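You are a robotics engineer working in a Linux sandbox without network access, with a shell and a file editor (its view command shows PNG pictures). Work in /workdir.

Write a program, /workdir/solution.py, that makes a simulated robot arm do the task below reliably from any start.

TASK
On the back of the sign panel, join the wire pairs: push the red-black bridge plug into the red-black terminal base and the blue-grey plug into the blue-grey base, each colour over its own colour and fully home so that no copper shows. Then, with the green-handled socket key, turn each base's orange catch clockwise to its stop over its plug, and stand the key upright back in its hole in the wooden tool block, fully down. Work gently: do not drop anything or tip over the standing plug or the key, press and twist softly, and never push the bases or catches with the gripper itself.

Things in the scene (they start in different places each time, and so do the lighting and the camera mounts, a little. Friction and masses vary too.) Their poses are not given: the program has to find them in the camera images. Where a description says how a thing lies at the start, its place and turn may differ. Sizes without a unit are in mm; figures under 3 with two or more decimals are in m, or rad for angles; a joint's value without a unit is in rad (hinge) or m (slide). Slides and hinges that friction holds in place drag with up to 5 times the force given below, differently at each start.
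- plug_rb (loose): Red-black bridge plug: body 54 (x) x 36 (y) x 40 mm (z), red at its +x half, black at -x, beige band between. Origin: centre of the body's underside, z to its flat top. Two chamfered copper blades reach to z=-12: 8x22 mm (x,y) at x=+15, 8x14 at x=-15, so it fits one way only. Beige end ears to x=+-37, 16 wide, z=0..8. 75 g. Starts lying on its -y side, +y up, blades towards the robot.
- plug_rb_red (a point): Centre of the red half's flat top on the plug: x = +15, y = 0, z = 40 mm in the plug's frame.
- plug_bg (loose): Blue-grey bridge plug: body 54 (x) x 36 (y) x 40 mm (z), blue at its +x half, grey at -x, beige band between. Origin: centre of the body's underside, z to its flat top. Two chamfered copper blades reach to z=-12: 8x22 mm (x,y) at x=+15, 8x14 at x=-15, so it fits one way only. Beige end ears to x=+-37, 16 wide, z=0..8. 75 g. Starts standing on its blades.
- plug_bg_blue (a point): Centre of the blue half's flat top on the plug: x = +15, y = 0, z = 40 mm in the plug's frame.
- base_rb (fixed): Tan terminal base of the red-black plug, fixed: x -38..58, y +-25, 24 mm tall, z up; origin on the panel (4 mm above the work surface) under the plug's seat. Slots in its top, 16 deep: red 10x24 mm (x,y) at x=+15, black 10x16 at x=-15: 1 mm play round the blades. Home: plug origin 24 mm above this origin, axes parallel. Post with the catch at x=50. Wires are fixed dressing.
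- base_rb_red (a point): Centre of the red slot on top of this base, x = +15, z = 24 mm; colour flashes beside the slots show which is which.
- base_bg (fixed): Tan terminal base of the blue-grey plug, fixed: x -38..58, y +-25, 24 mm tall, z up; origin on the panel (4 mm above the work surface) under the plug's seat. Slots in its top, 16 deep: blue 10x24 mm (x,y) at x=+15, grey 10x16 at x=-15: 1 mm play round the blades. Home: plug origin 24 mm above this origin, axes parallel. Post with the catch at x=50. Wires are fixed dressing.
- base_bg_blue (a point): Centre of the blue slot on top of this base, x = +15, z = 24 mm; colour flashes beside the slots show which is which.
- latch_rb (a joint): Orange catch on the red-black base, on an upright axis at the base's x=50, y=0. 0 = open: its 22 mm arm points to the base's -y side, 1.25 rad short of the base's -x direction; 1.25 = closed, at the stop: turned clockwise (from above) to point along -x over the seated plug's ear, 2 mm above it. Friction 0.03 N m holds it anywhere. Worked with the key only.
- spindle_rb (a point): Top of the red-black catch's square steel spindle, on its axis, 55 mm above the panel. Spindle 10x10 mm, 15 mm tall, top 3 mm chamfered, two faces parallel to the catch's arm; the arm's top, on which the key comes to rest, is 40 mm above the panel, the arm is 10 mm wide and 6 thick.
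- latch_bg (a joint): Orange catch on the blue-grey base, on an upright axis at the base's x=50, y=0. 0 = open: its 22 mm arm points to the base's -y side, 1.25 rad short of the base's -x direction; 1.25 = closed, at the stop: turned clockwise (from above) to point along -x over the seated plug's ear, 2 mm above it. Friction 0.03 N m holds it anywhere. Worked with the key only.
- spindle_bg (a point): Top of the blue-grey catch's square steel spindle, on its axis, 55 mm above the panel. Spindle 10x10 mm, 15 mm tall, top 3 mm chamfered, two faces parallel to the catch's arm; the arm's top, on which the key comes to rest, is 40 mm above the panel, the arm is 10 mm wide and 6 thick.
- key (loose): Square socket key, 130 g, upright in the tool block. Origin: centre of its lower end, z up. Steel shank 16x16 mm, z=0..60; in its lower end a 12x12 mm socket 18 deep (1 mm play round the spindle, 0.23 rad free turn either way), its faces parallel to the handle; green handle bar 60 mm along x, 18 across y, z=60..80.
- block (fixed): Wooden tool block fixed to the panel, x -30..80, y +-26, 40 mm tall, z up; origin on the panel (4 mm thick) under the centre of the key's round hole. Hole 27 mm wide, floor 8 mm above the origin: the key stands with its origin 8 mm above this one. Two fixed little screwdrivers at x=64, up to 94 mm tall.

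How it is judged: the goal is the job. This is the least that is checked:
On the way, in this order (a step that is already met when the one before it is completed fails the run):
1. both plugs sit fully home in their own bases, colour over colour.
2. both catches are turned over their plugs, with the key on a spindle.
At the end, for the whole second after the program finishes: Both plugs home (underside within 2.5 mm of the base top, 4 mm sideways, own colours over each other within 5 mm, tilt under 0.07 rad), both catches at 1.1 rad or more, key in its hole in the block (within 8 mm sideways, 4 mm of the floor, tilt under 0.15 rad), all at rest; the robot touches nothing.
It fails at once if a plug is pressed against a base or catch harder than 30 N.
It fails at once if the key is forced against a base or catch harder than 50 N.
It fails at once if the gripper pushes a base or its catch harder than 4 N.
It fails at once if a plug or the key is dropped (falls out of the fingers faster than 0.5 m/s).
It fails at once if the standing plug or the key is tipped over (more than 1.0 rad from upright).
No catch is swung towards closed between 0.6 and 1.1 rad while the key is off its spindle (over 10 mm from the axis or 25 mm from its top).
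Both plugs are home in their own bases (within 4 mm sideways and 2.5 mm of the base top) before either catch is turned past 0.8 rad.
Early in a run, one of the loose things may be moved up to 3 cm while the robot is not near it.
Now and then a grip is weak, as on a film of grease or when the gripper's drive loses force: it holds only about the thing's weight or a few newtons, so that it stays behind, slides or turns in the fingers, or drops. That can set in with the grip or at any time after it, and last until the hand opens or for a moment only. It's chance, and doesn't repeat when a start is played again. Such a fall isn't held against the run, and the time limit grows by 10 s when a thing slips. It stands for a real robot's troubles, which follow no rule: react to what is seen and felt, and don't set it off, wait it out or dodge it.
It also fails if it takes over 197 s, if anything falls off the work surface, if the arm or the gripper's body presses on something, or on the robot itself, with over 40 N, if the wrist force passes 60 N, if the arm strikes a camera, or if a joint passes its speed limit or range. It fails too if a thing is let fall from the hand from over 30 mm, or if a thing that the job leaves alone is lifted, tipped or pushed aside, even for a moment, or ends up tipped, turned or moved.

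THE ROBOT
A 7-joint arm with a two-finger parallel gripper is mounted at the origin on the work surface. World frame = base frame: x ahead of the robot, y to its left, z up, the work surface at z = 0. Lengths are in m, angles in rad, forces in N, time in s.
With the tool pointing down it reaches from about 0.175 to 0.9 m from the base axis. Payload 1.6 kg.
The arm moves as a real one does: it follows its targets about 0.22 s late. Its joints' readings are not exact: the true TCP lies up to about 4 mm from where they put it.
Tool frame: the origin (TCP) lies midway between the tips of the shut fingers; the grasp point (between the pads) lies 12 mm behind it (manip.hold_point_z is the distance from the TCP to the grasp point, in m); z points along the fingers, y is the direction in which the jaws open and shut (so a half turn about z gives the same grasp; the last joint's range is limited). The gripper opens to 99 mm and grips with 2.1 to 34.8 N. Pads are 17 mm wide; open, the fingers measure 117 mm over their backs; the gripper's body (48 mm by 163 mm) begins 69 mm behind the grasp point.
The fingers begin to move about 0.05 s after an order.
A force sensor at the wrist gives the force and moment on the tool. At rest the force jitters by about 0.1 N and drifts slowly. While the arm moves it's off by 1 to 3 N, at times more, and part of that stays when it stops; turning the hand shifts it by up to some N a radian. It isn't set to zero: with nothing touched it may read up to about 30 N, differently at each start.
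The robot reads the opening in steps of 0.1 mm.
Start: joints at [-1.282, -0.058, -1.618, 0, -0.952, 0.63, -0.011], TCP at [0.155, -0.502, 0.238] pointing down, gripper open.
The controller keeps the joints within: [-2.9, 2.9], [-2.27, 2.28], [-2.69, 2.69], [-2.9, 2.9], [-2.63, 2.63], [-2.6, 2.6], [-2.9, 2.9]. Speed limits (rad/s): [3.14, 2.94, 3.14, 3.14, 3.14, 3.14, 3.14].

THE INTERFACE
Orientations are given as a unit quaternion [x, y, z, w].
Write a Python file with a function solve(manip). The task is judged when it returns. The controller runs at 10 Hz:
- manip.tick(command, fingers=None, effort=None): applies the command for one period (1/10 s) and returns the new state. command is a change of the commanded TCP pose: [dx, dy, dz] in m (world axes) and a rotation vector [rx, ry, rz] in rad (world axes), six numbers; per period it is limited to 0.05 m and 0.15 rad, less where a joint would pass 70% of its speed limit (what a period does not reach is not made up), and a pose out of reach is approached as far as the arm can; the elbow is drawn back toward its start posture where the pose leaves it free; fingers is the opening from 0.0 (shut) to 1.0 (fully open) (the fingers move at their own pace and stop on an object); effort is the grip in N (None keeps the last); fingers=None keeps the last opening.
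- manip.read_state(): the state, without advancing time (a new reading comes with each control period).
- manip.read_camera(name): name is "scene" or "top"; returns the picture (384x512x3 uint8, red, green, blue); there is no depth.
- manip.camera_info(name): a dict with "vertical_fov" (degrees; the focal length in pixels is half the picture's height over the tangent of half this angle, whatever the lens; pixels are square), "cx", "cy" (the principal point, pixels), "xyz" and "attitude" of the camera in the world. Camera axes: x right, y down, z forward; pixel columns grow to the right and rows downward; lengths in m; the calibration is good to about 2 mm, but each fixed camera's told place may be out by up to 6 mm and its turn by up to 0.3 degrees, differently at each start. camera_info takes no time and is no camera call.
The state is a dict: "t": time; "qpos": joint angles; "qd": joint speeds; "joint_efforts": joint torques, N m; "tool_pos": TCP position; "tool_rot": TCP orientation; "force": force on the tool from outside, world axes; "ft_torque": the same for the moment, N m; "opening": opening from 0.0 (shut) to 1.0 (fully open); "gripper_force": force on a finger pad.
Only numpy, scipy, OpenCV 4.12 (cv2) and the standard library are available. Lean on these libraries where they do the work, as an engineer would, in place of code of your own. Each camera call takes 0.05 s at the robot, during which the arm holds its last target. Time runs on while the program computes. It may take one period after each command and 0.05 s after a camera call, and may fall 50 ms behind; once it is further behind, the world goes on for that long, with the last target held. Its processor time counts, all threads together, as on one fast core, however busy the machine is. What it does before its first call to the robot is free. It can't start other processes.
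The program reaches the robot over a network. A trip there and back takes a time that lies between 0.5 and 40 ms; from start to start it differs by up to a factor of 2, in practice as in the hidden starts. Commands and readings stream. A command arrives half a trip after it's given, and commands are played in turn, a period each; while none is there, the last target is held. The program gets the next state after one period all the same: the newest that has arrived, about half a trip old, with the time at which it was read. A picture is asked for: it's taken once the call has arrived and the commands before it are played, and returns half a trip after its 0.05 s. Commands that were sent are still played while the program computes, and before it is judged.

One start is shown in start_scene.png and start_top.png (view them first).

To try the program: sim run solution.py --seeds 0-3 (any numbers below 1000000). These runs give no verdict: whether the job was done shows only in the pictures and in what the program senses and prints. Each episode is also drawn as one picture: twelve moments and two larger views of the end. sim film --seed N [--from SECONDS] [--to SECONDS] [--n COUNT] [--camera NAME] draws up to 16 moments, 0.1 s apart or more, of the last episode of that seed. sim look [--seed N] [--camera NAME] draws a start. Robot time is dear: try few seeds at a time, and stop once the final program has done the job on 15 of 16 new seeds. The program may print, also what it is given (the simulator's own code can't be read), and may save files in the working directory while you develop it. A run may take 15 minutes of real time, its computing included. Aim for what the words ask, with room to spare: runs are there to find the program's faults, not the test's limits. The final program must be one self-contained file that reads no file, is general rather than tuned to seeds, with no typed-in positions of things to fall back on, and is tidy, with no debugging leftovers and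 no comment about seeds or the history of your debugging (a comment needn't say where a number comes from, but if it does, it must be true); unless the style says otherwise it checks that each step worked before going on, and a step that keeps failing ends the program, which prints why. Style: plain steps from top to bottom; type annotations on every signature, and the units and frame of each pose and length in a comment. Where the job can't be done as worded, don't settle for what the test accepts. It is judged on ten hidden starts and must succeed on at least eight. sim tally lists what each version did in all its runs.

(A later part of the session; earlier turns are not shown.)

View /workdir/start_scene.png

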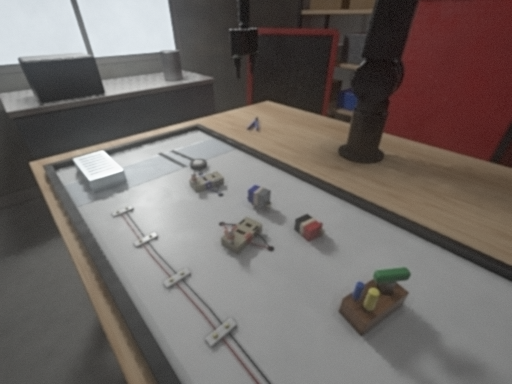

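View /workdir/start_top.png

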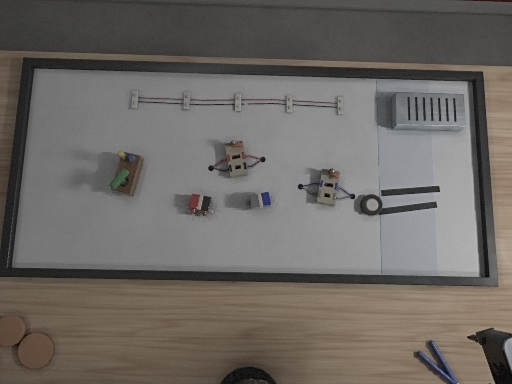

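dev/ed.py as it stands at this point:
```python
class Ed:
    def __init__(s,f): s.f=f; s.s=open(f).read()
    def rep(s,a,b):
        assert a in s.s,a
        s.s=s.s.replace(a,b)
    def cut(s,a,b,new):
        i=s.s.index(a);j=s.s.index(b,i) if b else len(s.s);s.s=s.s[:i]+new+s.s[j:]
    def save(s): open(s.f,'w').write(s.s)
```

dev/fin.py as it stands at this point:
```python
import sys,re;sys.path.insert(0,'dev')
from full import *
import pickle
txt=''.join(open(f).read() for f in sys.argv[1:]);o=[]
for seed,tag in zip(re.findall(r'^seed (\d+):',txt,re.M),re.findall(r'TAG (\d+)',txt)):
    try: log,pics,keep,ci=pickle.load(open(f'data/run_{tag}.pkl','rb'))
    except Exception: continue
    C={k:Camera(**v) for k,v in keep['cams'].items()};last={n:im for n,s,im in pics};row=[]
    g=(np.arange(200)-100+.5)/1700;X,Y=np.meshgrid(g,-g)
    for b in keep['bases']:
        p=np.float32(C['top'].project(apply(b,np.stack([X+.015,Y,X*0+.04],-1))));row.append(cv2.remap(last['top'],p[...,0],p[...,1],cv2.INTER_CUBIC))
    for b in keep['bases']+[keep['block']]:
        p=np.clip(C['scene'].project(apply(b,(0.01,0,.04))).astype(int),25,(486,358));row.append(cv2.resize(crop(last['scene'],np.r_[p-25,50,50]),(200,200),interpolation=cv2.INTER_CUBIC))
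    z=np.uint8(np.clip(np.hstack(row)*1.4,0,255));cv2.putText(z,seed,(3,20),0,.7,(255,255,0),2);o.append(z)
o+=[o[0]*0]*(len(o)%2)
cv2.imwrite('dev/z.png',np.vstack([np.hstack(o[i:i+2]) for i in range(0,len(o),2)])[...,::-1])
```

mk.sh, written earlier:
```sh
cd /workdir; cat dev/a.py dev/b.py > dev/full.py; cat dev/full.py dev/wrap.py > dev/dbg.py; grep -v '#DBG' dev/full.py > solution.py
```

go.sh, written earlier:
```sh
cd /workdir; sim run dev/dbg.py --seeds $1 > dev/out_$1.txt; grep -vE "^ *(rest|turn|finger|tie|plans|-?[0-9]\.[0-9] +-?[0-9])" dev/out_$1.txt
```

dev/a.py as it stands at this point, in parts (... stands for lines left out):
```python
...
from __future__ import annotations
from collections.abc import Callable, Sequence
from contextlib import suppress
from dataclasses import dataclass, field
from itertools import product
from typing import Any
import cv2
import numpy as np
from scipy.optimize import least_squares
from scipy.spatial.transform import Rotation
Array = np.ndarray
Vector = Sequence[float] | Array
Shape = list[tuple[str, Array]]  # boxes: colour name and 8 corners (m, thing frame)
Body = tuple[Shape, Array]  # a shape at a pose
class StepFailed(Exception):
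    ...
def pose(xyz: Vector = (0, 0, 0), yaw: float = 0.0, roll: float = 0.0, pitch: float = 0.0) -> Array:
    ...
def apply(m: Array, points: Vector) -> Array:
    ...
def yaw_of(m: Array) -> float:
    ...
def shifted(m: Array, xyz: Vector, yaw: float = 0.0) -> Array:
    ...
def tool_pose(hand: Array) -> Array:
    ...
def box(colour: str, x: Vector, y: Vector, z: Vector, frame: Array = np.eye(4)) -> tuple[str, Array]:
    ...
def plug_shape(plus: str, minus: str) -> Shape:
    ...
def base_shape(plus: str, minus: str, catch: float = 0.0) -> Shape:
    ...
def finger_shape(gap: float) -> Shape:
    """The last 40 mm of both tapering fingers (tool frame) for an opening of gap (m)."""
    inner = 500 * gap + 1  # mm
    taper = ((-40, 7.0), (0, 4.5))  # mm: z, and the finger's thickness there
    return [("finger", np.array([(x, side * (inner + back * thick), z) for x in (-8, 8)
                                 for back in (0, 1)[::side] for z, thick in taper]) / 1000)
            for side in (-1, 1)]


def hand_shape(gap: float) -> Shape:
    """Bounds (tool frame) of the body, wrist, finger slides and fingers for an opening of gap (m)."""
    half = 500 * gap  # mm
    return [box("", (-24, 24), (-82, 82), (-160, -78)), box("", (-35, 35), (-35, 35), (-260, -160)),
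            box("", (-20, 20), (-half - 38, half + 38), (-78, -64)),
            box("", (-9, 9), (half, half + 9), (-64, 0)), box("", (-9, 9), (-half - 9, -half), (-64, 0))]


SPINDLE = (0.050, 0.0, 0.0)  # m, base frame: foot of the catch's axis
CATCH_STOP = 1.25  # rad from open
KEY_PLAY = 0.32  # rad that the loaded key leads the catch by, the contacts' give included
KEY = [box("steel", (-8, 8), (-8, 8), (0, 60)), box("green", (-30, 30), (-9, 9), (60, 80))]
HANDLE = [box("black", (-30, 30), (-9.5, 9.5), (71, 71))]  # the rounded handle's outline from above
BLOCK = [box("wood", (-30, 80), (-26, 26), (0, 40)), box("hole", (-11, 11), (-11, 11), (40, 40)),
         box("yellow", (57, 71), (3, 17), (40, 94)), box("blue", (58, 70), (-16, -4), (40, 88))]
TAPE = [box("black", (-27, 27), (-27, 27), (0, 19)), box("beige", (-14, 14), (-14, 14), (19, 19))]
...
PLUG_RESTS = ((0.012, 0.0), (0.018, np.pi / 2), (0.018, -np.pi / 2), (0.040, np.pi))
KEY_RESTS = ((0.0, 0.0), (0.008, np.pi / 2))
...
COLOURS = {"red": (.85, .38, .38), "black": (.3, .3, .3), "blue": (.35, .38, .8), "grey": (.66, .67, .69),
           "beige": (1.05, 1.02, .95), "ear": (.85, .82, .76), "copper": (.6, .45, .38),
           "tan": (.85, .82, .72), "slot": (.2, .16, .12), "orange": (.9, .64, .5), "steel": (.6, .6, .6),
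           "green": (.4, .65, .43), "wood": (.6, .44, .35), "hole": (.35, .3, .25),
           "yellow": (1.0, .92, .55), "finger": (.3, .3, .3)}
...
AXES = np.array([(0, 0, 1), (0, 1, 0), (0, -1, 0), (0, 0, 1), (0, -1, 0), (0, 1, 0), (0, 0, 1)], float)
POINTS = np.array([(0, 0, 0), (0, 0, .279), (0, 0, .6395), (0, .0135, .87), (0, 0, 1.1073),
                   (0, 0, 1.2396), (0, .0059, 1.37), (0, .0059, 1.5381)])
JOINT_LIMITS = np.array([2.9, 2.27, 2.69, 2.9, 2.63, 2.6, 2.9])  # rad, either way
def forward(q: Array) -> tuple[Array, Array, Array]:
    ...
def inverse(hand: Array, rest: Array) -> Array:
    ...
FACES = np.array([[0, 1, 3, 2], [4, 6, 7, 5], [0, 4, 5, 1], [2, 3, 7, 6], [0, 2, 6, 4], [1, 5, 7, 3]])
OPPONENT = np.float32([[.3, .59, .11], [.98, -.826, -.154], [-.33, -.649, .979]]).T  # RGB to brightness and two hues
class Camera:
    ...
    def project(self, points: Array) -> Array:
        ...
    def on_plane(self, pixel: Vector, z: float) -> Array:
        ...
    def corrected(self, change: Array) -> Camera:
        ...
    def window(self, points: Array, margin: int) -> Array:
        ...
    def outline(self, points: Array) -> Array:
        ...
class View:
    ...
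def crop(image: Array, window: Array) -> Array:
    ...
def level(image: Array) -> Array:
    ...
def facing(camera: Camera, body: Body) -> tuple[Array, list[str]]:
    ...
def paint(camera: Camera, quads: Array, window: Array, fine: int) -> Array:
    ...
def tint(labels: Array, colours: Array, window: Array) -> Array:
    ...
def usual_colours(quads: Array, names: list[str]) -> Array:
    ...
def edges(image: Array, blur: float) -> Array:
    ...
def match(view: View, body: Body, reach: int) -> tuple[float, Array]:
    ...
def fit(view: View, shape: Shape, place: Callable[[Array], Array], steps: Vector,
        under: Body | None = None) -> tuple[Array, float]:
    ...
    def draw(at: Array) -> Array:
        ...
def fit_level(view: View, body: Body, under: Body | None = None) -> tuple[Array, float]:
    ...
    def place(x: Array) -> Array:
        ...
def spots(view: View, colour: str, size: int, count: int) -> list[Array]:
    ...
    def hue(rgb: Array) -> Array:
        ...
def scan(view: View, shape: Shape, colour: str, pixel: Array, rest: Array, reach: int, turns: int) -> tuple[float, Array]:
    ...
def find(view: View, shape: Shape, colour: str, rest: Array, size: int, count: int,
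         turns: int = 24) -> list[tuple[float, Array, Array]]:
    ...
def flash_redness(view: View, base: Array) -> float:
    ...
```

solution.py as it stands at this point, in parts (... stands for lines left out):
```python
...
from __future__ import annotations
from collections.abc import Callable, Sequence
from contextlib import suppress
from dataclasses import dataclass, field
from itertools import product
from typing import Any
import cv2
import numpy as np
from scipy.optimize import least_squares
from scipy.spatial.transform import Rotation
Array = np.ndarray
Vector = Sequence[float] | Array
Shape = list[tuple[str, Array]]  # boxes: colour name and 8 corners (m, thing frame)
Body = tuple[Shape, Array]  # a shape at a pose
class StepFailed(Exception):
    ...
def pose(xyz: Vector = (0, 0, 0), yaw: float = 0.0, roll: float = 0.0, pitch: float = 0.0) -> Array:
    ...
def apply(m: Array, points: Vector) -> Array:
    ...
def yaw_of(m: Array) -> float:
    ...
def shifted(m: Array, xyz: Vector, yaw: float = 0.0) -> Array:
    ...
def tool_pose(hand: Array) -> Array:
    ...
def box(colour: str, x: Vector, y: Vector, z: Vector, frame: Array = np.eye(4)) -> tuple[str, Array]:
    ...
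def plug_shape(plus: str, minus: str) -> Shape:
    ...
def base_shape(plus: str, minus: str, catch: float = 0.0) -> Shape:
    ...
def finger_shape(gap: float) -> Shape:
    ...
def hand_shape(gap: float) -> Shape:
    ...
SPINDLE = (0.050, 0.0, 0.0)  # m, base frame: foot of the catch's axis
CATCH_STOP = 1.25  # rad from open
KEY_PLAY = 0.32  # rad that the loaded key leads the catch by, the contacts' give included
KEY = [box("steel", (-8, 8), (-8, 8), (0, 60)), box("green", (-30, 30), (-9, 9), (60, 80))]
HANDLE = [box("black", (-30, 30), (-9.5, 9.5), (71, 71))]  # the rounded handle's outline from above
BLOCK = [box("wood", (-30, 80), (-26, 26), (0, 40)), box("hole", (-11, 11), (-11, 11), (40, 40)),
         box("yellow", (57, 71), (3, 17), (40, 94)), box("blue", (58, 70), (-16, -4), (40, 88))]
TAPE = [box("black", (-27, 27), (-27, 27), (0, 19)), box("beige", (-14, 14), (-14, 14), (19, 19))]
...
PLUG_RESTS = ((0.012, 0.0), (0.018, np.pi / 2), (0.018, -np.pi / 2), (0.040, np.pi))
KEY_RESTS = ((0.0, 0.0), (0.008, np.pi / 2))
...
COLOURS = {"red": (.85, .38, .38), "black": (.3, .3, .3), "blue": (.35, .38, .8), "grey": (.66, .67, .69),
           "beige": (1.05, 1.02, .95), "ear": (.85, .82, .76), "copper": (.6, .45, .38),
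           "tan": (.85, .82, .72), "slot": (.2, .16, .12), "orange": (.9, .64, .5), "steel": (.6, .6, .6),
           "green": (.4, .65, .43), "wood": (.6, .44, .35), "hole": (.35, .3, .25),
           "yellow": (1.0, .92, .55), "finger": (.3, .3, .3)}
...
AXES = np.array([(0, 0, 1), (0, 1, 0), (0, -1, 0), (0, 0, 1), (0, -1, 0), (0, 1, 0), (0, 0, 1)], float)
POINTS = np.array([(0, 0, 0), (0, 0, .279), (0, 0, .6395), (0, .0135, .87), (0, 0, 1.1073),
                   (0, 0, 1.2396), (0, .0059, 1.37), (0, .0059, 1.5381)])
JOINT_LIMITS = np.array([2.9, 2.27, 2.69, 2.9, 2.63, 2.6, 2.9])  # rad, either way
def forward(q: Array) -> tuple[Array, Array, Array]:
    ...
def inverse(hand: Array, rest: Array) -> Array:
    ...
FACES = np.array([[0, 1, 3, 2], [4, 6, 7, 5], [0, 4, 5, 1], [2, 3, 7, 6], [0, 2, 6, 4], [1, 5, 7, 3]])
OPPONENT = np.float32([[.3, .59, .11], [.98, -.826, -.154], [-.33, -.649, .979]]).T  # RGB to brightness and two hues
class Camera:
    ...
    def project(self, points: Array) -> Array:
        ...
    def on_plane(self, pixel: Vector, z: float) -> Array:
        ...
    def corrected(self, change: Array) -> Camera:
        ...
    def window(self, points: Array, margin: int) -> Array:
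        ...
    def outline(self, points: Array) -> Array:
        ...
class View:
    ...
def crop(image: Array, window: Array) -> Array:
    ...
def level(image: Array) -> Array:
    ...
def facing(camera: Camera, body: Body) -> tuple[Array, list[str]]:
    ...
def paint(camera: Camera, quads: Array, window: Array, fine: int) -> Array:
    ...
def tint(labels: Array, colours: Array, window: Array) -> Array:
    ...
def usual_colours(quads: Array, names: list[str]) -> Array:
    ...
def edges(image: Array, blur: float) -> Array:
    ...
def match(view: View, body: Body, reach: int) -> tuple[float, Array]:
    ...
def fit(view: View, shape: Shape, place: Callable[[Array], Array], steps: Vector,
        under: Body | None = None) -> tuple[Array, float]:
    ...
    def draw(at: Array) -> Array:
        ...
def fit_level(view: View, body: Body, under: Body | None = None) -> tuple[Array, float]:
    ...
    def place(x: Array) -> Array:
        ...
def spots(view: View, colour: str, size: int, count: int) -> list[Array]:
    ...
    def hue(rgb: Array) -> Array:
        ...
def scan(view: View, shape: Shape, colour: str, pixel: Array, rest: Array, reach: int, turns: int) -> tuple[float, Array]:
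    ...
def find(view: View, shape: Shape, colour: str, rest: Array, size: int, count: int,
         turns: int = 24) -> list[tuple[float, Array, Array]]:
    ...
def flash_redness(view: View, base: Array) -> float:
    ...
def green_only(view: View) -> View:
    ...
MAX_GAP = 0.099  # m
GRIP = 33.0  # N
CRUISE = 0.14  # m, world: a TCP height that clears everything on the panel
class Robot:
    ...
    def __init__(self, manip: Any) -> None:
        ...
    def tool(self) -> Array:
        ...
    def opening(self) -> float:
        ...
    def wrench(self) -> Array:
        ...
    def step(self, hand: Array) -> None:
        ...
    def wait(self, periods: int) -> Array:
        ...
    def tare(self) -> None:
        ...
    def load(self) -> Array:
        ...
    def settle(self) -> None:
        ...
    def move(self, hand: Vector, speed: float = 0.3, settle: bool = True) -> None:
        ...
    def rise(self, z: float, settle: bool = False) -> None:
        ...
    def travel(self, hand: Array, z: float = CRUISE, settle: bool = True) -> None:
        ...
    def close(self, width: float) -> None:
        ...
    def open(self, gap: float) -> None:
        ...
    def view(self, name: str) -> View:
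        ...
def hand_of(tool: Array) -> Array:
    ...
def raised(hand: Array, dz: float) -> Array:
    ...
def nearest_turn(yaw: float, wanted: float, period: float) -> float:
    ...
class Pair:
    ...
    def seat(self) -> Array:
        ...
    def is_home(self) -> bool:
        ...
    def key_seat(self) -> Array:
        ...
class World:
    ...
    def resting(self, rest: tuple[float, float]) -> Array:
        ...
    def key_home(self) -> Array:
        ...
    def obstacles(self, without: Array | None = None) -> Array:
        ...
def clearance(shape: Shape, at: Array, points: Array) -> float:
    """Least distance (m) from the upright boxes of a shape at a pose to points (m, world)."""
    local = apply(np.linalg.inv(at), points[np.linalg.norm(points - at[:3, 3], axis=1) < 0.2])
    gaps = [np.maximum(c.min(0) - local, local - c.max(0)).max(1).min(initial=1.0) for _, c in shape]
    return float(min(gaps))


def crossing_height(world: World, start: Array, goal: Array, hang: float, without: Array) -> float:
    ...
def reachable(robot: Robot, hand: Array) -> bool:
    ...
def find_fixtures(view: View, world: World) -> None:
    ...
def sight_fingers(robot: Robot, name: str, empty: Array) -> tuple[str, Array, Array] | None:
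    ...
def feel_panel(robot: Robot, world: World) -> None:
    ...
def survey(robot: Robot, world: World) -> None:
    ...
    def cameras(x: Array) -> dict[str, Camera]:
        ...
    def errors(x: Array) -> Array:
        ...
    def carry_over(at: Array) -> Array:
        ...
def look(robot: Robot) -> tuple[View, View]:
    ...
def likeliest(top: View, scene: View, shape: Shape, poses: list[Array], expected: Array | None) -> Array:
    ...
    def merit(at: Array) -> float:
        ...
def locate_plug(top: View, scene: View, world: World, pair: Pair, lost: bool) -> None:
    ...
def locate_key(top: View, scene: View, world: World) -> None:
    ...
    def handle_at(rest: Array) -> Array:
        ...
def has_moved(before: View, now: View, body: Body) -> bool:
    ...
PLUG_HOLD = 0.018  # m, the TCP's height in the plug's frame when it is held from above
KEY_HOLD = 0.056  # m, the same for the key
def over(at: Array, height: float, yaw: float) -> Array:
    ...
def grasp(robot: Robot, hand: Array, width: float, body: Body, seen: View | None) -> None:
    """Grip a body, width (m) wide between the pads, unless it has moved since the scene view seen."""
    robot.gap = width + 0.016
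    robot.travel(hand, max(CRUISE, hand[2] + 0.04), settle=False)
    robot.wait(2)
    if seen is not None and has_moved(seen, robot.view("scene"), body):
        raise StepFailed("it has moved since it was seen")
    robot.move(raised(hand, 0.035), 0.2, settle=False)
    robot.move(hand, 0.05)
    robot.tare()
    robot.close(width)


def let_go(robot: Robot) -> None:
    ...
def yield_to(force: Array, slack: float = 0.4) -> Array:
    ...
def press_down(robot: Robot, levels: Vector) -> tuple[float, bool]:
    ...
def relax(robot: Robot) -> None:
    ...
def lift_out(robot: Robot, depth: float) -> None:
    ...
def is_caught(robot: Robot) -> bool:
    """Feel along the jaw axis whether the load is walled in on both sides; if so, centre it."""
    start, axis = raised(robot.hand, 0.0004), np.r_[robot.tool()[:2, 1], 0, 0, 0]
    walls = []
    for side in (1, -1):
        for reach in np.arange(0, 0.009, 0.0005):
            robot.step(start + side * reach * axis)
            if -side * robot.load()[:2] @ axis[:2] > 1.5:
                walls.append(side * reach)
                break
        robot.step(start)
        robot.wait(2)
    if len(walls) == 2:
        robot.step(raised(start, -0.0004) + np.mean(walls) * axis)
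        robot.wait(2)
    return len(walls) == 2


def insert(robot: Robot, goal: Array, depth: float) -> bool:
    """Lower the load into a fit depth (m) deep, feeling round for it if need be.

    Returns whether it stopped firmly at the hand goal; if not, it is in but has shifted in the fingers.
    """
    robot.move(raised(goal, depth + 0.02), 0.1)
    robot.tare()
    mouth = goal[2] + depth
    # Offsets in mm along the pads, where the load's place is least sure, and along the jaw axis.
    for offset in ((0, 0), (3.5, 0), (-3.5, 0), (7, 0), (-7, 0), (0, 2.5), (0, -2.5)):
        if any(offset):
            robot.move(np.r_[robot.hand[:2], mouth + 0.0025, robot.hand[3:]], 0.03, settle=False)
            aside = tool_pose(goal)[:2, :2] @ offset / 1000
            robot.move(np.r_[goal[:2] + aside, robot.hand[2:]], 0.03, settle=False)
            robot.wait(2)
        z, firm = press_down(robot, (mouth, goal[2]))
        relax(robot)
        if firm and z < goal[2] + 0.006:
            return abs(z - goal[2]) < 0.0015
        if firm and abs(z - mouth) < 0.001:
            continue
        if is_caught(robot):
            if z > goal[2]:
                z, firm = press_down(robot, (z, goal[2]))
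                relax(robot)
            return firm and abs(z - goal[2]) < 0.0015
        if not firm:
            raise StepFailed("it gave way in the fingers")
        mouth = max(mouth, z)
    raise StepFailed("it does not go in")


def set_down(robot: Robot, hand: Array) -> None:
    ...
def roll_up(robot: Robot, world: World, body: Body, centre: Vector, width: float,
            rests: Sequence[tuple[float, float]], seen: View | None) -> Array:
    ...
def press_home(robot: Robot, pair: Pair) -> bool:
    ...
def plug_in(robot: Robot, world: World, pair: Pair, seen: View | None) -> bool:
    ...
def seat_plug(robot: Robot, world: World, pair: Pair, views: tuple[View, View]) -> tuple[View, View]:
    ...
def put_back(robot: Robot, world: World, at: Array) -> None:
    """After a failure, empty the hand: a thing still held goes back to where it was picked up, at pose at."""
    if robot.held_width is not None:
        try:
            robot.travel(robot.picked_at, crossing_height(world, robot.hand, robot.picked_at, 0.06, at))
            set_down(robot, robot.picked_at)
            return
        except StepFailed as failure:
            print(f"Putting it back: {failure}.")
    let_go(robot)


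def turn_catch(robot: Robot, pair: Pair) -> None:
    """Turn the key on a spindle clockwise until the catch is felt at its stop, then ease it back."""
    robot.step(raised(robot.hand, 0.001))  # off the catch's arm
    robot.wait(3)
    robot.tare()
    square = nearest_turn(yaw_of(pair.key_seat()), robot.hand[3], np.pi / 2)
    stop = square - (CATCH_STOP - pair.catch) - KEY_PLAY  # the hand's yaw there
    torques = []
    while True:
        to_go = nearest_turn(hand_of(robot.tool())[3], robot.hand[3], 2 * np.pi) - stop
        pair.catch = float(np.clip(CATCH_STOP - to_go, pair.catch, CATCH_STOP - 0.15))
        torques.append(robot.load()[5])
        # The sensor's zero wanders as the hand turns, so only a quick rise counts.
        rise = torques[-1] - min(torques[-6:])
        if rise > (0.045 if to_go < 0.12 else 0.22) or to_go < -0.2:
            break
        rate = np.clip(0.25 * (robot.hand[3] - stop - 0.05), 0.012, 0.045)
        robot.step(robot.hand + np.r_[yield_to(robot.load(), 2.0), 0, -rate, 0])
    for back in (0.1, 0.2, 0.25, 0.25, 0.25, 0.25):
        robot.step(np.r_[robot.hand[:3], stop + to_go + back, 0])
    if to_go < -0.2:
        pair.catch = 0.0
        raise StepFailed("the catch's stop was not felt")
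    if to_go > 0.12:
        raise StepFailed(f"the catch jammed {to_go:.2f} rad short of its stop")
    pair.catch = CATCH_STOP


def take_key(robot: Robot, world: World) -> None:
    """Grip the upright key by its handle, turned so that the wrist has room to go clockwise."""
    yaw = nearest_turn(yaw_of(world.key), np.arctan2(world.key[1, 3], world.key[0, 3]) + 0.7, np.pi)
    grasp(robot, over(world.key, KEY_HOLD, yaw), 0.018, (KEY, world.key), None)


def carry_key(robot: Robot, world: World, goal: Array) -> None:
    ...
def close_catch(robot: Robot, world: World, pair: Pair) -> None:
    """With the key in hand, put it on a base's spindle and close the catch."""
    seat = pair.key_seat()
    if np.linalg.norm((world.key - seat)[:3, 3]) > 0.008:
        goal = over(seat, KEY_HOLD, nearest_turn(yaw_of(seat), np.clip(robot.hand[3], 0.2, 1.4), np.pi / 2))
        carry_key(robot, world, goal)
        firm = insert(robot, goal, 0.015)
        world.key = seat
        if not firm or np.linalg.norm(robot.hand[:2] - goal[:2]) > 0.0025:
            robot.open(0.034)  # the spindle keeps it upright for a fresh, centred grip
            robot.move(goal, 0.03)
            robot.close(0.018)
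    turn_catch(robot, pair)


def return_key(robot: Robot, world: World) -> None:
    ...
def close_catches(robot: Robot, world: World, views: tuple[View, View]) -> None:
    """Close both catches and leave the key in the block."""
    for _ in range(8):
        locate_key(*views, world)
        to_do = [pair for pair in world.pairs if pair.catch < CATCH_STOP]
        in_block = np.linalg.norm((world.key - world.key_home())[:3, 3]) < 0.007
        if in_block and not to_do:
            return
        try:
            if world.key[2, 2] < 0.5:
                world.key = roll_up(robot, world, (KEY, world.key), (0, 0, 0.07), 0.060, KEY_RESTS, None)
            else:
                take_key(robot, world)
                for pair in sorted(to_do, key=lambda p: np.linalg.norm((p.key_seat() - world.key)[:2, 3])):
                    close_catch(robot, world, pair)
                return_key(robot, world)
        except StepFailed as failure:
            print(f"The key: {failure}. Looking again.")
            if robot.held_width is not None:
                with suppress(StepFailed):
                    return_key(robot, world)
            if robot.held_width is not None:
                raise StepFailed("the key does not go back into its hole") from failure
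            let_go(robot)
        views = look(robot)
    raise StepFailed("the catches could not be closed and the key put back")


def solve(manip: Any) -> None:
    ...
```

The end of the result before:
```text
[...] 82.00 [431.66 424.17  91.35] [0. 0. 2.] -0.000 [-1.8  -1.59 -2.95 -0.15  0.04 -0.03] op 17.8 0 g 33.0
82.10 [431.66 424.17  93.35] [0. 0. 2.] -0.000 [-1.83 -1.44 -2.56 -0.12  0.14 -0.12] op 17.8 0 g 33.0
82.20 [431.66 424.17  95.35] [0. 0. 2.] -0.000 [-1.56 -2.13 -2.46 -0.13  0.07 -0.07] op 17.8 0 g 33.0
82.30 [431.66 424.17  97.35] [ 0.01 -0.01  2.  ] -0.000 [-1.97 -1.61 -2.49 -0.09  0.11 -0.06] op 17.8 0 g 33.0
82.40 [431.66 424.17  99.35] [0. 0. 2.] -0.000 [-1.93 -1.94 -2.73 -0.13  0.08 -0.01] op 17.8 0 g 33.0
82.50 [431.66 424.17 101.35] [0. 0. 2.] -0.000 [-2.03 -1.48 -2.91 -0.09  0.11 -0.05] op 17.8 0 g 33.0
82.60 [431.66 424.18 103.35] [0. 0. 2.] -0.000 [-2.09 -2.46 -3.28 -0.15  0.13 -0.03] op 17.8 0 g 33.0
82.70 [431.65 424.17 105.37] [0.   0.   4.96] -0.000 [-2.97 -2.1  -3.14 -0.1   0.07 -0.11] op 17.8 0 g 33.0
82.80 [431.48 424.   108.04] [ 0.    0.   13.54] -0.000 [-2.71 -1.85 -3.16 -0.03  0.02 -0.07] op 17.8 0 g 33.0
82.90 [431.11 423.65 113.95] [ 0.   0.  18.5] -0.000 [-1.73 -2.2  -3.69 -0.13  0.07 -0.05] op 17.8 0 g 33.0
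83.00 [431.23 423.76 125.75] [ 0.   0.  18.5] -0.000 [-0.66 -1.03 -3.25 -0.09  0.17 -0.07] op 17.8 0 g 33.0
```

```bash
cd /workdir; cat > dev/t8.py <<'E'
import pickle,glob,numpy as np,cv2
im=np.full((1000,1800,3),255,np.uint8);k=0;T=[]
for f in sorted(glob.glob('data/run_*')):
    log=pickle.load(open(f,'rb'))[0];i=0
    while i<len(log):
        if abs(log[i]['cmd'][5]+.045)<1e-6 and abs(log[i+1]['cmd'][5]+.045)<1e-6:
            j=i
            while log[j]['cmd'][5]<0:j+=1
            L=log[i:j+2];a=np.array([l['qpos'][6] for l in L]);a-=a[0];tz=np.array([l['ft_torque'][2] for l in L]);je=np.array([l['joint_efforts'][6] for l in L]);T.append((a,tz,je))
            ox,oy=(k%4)*450+10,(k//4)*330+200;k+=1
            cv2.line(im,(ox,oy),(ox+420,oy),(200,200,200));cv2.line(im,(ox,oy-50),(ox+420,oy-50),(230,230,230))
            for y,c in((tz-tz[0],(255,0,0)),(je-je[0],(0,0,255))):
                for p in np.c_[ox+a*250,oy-y*500].astype(int): cv2.circle(im,tuple(p.tolist()),2,c,-1)
            i=j
        i+=1
cv2.imwrite('dev/z.png',im);print(k);pickle.dump(T,open('data/turns.pkl','wb'))
E
python3 dev/t8.py
```

View /workdir/dev/z.png

```text
10
```

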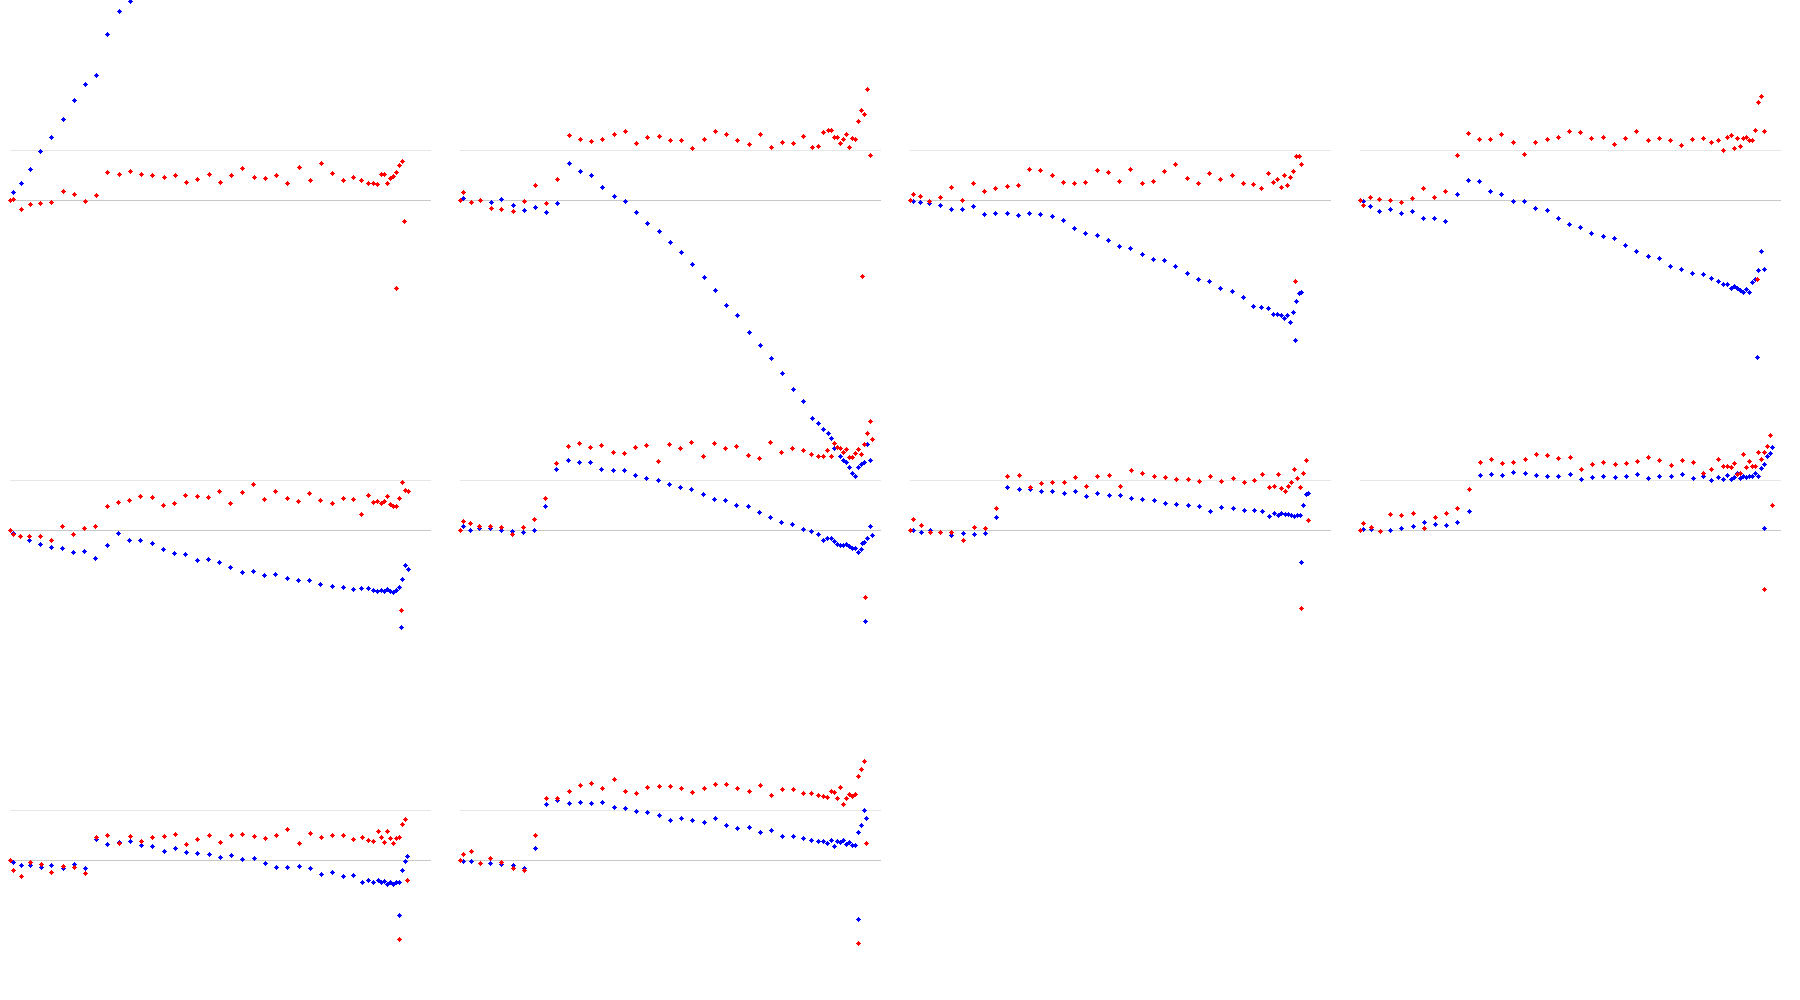

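```bash
cd /workdir; python3 - <<'E'
import sys;sys.path.insert(0,'dev')
from ed import Ed
e=Ed('dev/b.py')
e.cut("    robot.step(raised(robot.hand, 0.001))  # off","    for back in",'''    robot.step(raised(robot.hand, 0.001))  # off the catch's arm
    robot.wait(3)
    robot.tare()
    square = nearest_turn(yaw_of(pair.key_seat()), robot.hand[3], np.pi / 2)
    stop = square - (CATCH_STOP - pair.catch) - KEY_PLAY  # the hand's yaw there
    torques = []  # N m, from the last joint: the wrist sensor's zero wanders as the hand turns
    while True:
        to_go = nearest_turn(hand_of(robot.tool())[3], robot.hand[3], 2 * np.pi) - stop
        pair.catch = float(np.clip(CATCH_STOP - to_go, pair.catch, CATCH_STOP - 0.15))
        torques.append(robot.state["joint_efforts"][6])
        over_drag = np.mean(torques[-2:]) - np.median(torques[-20:])
        print('turn', round(robot.hand[3] - stop, 3), round(to_go, 3), round(torques[-1] - torques[0], 3), round(over_drag, 3), robot.load()[:3].round(1), round(robot.opening() * 1000, 1))  #DBG
        if (to_go < 0.08 and over_drag > 0.035) or torques[-1] - torques[0] > 0.27 or to_go < -0.2:
            break
        rate = np.clip(0.25 * (robot.hand[3] - stop - 0.05), 0.012, 0.045)
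        robot.step(robot.hand + np.r_[yield_to(robot.load(), 2.0), 0, -rate, 0])
    print('stop', round(to_go, 3), 'drag', round(np.median(torques[-20:]) - torques[0], 3), 'peak', round(torques[-1] - torques[0], 3))  #DBG
''')
e.rep("np.arctan2(world.key[1, 3], world.key[0, 3]) + 0.7, np.pi)","min(0.9, np.arctan2(world.key[1, 3], world.key[0, 3]) + 1.1), np.pi)")
e.rep("np.clip(robot.hand[3], 0.2, 1.4)","np.clip(robot.hand[3], 0.1, 1.5)")
e.rep('''            robot.wait(2)
        z, firm = press_down(robot, (mouth, goal[2]))
''','''            if np.linalg.norm((robot.wait(3) - robot.zero)[:2]) > 2.5:  # walled in: it hangs low and is in
                robot.move(np.r_[goal[:2], robot.hand[2:]], 0.03, settle=False)
                press_down(robot, (mouth,))
                relax(robot)
                return False
        z, firm = press_down(robot, (mouth, goal[2]))
''')
e.rep('''    relax(robot)
    let_go(robot)


def roll_up''','''    relax(robot)
    let_go(robot)
    if not firm or abs(z - hand[2]) > 0.004:
        raise StepFailed("it had shifted in the fingers when it was set down")


def roll_up''')
e.cut("    if robot.held_width is not None:\n        try:","def turn_catch",'''    if robot.held_width is not None:
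        with suppress(StepFailed):
            robot.travel(robot.picked_at, crossing_height(world, robot.hand, robot.picked_at, 0.06, at))
            set_down(robot, robot.picked_at)
    if robot.held_width is not None:
        raise StepFailed("what the hand holds cannot be put down")
    let_go(robot)


''')
e.rep("axis=1) < 0.2])","axis=1) < 0.35])")
e.save()
e=Ed('dev/a.py')
e.rep('''box("", (-35, 35), (-35, 35), (-260, -160)),
''','''box("", (-35, 35), (-35, 35), (-260, -160)),
            box("", (-70, 70), (-70, 70), (-350, -260)),
''')
e.save()
E
sh dev/mk.sh; cat > dev/t9.py <<'E'
import sys,re,glob;sys.path.insert(0,'dev')
import numpy as np
# margins of the rest classification without the head start
M=[]
for f in glob.glob('dev/out_*.txt'):
    g=[]
    for l in open(f):
        m=re.match(r'\s+rest \[(.*?)\].* (\S+) (\S+) (True|False)',l)
        if m: g.append((2*float(m[2])+float(m[3]),m[4]=='True',m[1]))
        elif g:
            t=[x for x in g if x[1]];o=max(x for x in g if not x[1])
            if t: M.append((len(g),t[0][2].split()[:3],round(t[0][0]-o[0],2),o[2].split()))
            g=[]
for k in sorted(M,key=lambda m:m[2])[:14]:print(k)
print(len(M))
import solution as S,pickle,time
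from solution import *
class Stop(Exception):pass
def grasp(r,h,*a): raise Stop(h)
S.grasp=grasp
rng=np.random.default_rng(0);ok=0;n=0;tm=[]
for f in sorted(glob.glob('data/run_*')):
    log,pics,keep,ci=pickle.load(open(f,'rb'))
    class Rb: rest=log[0]['qpos'];cameras={k:Camera(**v) for k,v in keep['cams'].items()}
    W=World([Pair('a',('blue','grey'),keep['bases'][0]),Pair('b',('red','black'),keep['bases'][1])],keep['panel'],keep['block'])
    for p in W.pairs:p.plug=p.seat()
    im={k:[p[2] for p in pics if p[0]==k][0] for k in('top','scene')}
    for i in range(10):
        W.key=W.key_home();pts=W.obstacles()
        while True:
            at=shifted(W.resting(KEY_RESTS[1] if i%2 else PLUG_RESTS[1+i//2%3]),(rng.uniform(.42,.68),rng.uniform(-.3,.3),0),rng.uniform(-3.14,3.14))
            if clearance(KEY if i%2 else plug_shape('red','black'),at,pts)>.01:break
        t=time.process_time();n+=1
        try: roll_up(Rb,W,(KEY,at),(0,0,.07),.06,KEY_RESTS,None) if i%2 else roll_up(Rb,W,(plug_shape('red','black'),at),(0,0,.02),.054,PLUG_RESTS,None)
        except Stop as s: ok+=1;c=clearance(hand_shape(.076 if i%2 else .07),tool_pose(s.args[0]),pts);c<.003 and print('tight',i,round(c,3))
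        except StepFailed as e: print(i,e,at[:2,3].round(2),at[:2,2].round(2))
        tm.append(time.process_time()-t)
print(ok,n,np.mean(tm),np.max(tm))
E
python3 dev/t9.py
```

```bash
cd /workdir; sh dev/go.sh 5,7,8,9 | grep -vE "calib|from seat|still|TAG|printed|drawn"; python3 dev/fin.py dev/out_5,7,8,9.txt
```

```text
(9, ['0.', '0.', '1.'], -0.05, ['0.', '1.', '0.', '0.049'])
(9, ['0.', '0.', '1.'], -0.03, ['0.', '-1.', '0.', '0.049'])
(9, ['0.', '0.', '1.'], 0.0, ['0.', '-1.', '0.', '0.049'])
(9, ['0.', '0.', '1.'], 0.0, ['0.', '-1.', '0.', '0.049'])
(9, ['0.', '0.', '1.'], 0.0, ['0.', '-1.', '0.', '0.049'])
(9, ['0.', '0.', '1.'], 0.02, ['0.', '-1.', '0.', '0.049'])
(9, ['0.', '0.', '1.'], 0.03, ['0.', '-1.', '0.', '0.049'])
(9, ['0.', '0.', '1.'], 0.03, ['0.', '1.', '0.', '0.049'])
(9, ['0.', '0.', '1.'], 0.04, ['0.', '-1.', '0.', '0.049'])
(9, ['0.', '0.', '1.'], 0.05, ['0.', '0.', '1.', '0.019'])
(9, ['0.', '0.', '1.'], 0.06, ['0.', '0.', '1.', '0.019'])
(9, ['0.', '0.', '1.'], 0.08, ['0.', '-1.', '0.', '0.049'])
(9, ['0.', '0.', '1.'], 0.08, ['0.', '-1.', '0.', '0.049'])
(9, ['0.', '0.', '1.'], 0.08, ['0.', '1.', '0.', '0.049'])
69
Traceback (most recent call last):
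  File "/workdir/dev/t9.py", line 16, in <module>
    import solution as S,pickle,time
ModuleNotFoundError: No module named 'solution'
```

```text
seed 5: ran (143.75 s, 8.31 s of it while the program computed)
  peaks (forces smoothed over 0.04 s; joint_speed as a share of its limit): {'wrist_N': 6.51, 'joint_speed': 0.47}
    insert True [-0.61 -0.21  0.15] [-0.4  -1.06  6.62 -0.3   0.21  0.02] 32.775
    roll 0.0133 [ 0.465  0.024  0.022 -0.064 -0.785] [ 0.467  0.022  0.037 -0.587  0.785] 37.075
    set down True 0.0012 [ 1.07 -0.21  3.77 -0.31 -0.59  0.04] 52.4333
    insert False [ 0.04 -0.33 -5.65] [ 0.41  0.13  2.05  0.1  -0.01  0.02] 72.175
    caught [np.float64(0.003), np.float64(-0.0025)]
    press home 0.0002
    key [-0.0004  0.0002 -0.    ] 0.498
    insert True [-0.36  0.49  0.03] [-0.85  0.09  5.24  0.1   0.2  -0.01] 102.175
    stop -0.026 drag 0.104 peak 0.168
    insert True [ 0.41 -0.25 -0.06] [-0.02 -0.5   5.13 -0.15  0.    0.  ] 118.375
    stop -0.051 drag 0.175 peak 0.247
    insert True [ 0.61 -0.01 -0.16] [ 0.43 -0.46  4.89 -0.13 -0.06  0.01] 138.575
    key [ 0.0012 -0.0012 -0.    ] 0.057
    Done: both plugs are home, both catches are closed and the key is in its block.
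seed 7: ran (18.19 s, 2.75 s of it while the program computed)
  peaks (forces smoothed over 0.04 s; joint_speed as a share of its limit): {'wrist_N': 6.47, 'joint_speed': 0.38}
    Traceback (most recent call last):
      File "/workdir/dev/dbg.py", line 1218, in solve
        try: _solve(m)
             ~~~~~~^^^
      File "/workdir/dev/dbg.py", line 1193, in solve
        views = seat_plug(robot, world, pair, views)
      File "/workdir/dev/dbg.py", line 1066, in seat_plug
        felt_home = plug_in(robot, world, pair, seen) or press_home(robot, pair)
                    ~~~~~~~^^^^^^^^^^^^^^^^^^^^^^^^^^
      File "/workdir/dev/dbg.py", line 1041, in plug_in
        _, first, second = min(plans, key=lambda plan: plan[0])
                           ~~~^^^^^^^^^^^^^^^^^^^^^^^^^^^^^^^^^
    ValueError: min() iterable argument is empty
     15.2917
seed 8: ran (144.47 s, 9.68 s of it while the program computed)
  peaks (forces smoothed over 0.04 s; joint_speed as a share of its limit): {'wrist_N': 8.53, 'joint_speed': 0.53}
     -0.   1.3  0.5  0.4 -0.9  1.   0.   0.5  1.1  0.8  1.   0.4]
    insert True [-1.02 -0.14  0.07] [-1.68  0.32  6.45  0.18  0.34  0.  ] 34.0083
    roll 0.0105 [ 0.531  0.177  0.022 -0.489 -0.611] [ 0.534  0.176  0.037 -0.489  0.96 ] 37.7083
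    set down True -0.0031 [-0.51  0.36  6.15 -0.35 -0.79  0.04] 54.65
    insert True [-2.36 -0.52  2.03] [-0.43  0.09  4.79  0.05  0.16  0.  ] 73.5167
    press home 0.0
    key [ 0.0007 -0.0007 -0.    ] 0.591
    insert True [-0.67  0.25  0.03] [-1.17  0.36  6.69  0.09  0.28  0.  ] 102.625
    stop -0.003 drag 0.096 peak 0.152
    insert True [-0.24  0.16  0.03] [-1.23 -0.17  7.22 -0.08  0.32 -0.  ] 119.425
    stop -0.003 drag 0.053 peak 0.088
    insert True [ 0.19 -0.43  0.01] [-0.98  1.23  8.03  0.32  0.24 -0.  ] 139.625
    key [ 0.0005 -0.0011 -0.    ] 0.437
    Done: both plugs are home, both catches are closed and the key is in its block.
seed 9: ran (204.6 s, 9.9 s of it while the program computed)
  peaks (forces smoothed over 0.04 s; joint_speed as a share of its limit): {'wrist_N': 8.22, 'joint_speed': 0.46}
    insert True [-0.03 -0.05  0.05] [-1.39  0.18  5.33 -0.05  0.2   0.  ] 30.1333
    roll 0.0137 [ 0.495  0.009  0.022 -0.659 -0.785] [ 0.497  0.008  0.037 -0.659  0.785] 33.4333
    set down True 0.0005 [ 1.25  0.13  3.82 -0.27 -0.65  0.09] 48.7167
    insert True [ 0.   -0.09  1.96] [-0.63  0.73  4.58  0.17  0.18 -0.  ] 66.05
    press home 0.0001
    key [-0.0003 -0.0042 -0.    ] 0.288
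    insert True [ 0.26 -0.23  0.03] [-1.05  0.09  7.15  0.03  0.29  0.  ] 93.4167
    stop 1.178 drag 0.154 peak 0.284
    The key: the catch jammed 1.18 rad short of its stop. Looking again.
    insert True [ 0.19 -0.29  0.01] [-1.2   0.78  6.71  0.21  0.24 -0.  ] 108.5167
    key [ 0.0003 -0.0012 -0.    ] 2.903
    insert True [ 0.2  -0.53  0.01] [-0.62  0.81  6.57  0.16  0.14 -0.  ] 127.4417
    stop -0.07 drag 0.145 peak 0.225
    insert True [ 0.19 -0.02  0.01] [-1.01 -0.69  7.61 -0.16  0.26 -0.  ] 144.8417
    stop 0.323 drag 0.254 peak 0.278
    The key: the catch jammed 0.32 rad short of its stop. Looking again.
    insert True [ 0.25 -0.49 -0.01] [-1.16  1.58  8.44  0.31  0.24  0.  ] 162.8417
    key [-0.     -0.0013 -0.    ] 2.895
    insert True [0.21 0.02 0.  ] [-1.15  0.29  7.61 -0.04  0.31  0.  ] 182.8583
    stop 0.075 drag 0.051 peak 0.122
    insert True [ 0.55 -0.5  -0.02] [-0.8   1.39  7.56  0.29  0.23  0.  ] 199.7583
    key [ 0.0003 -0.0011 -0.    ] 2.903
    Done: both plugs are home, both catches are closed and the key is in its block.
4 run
```

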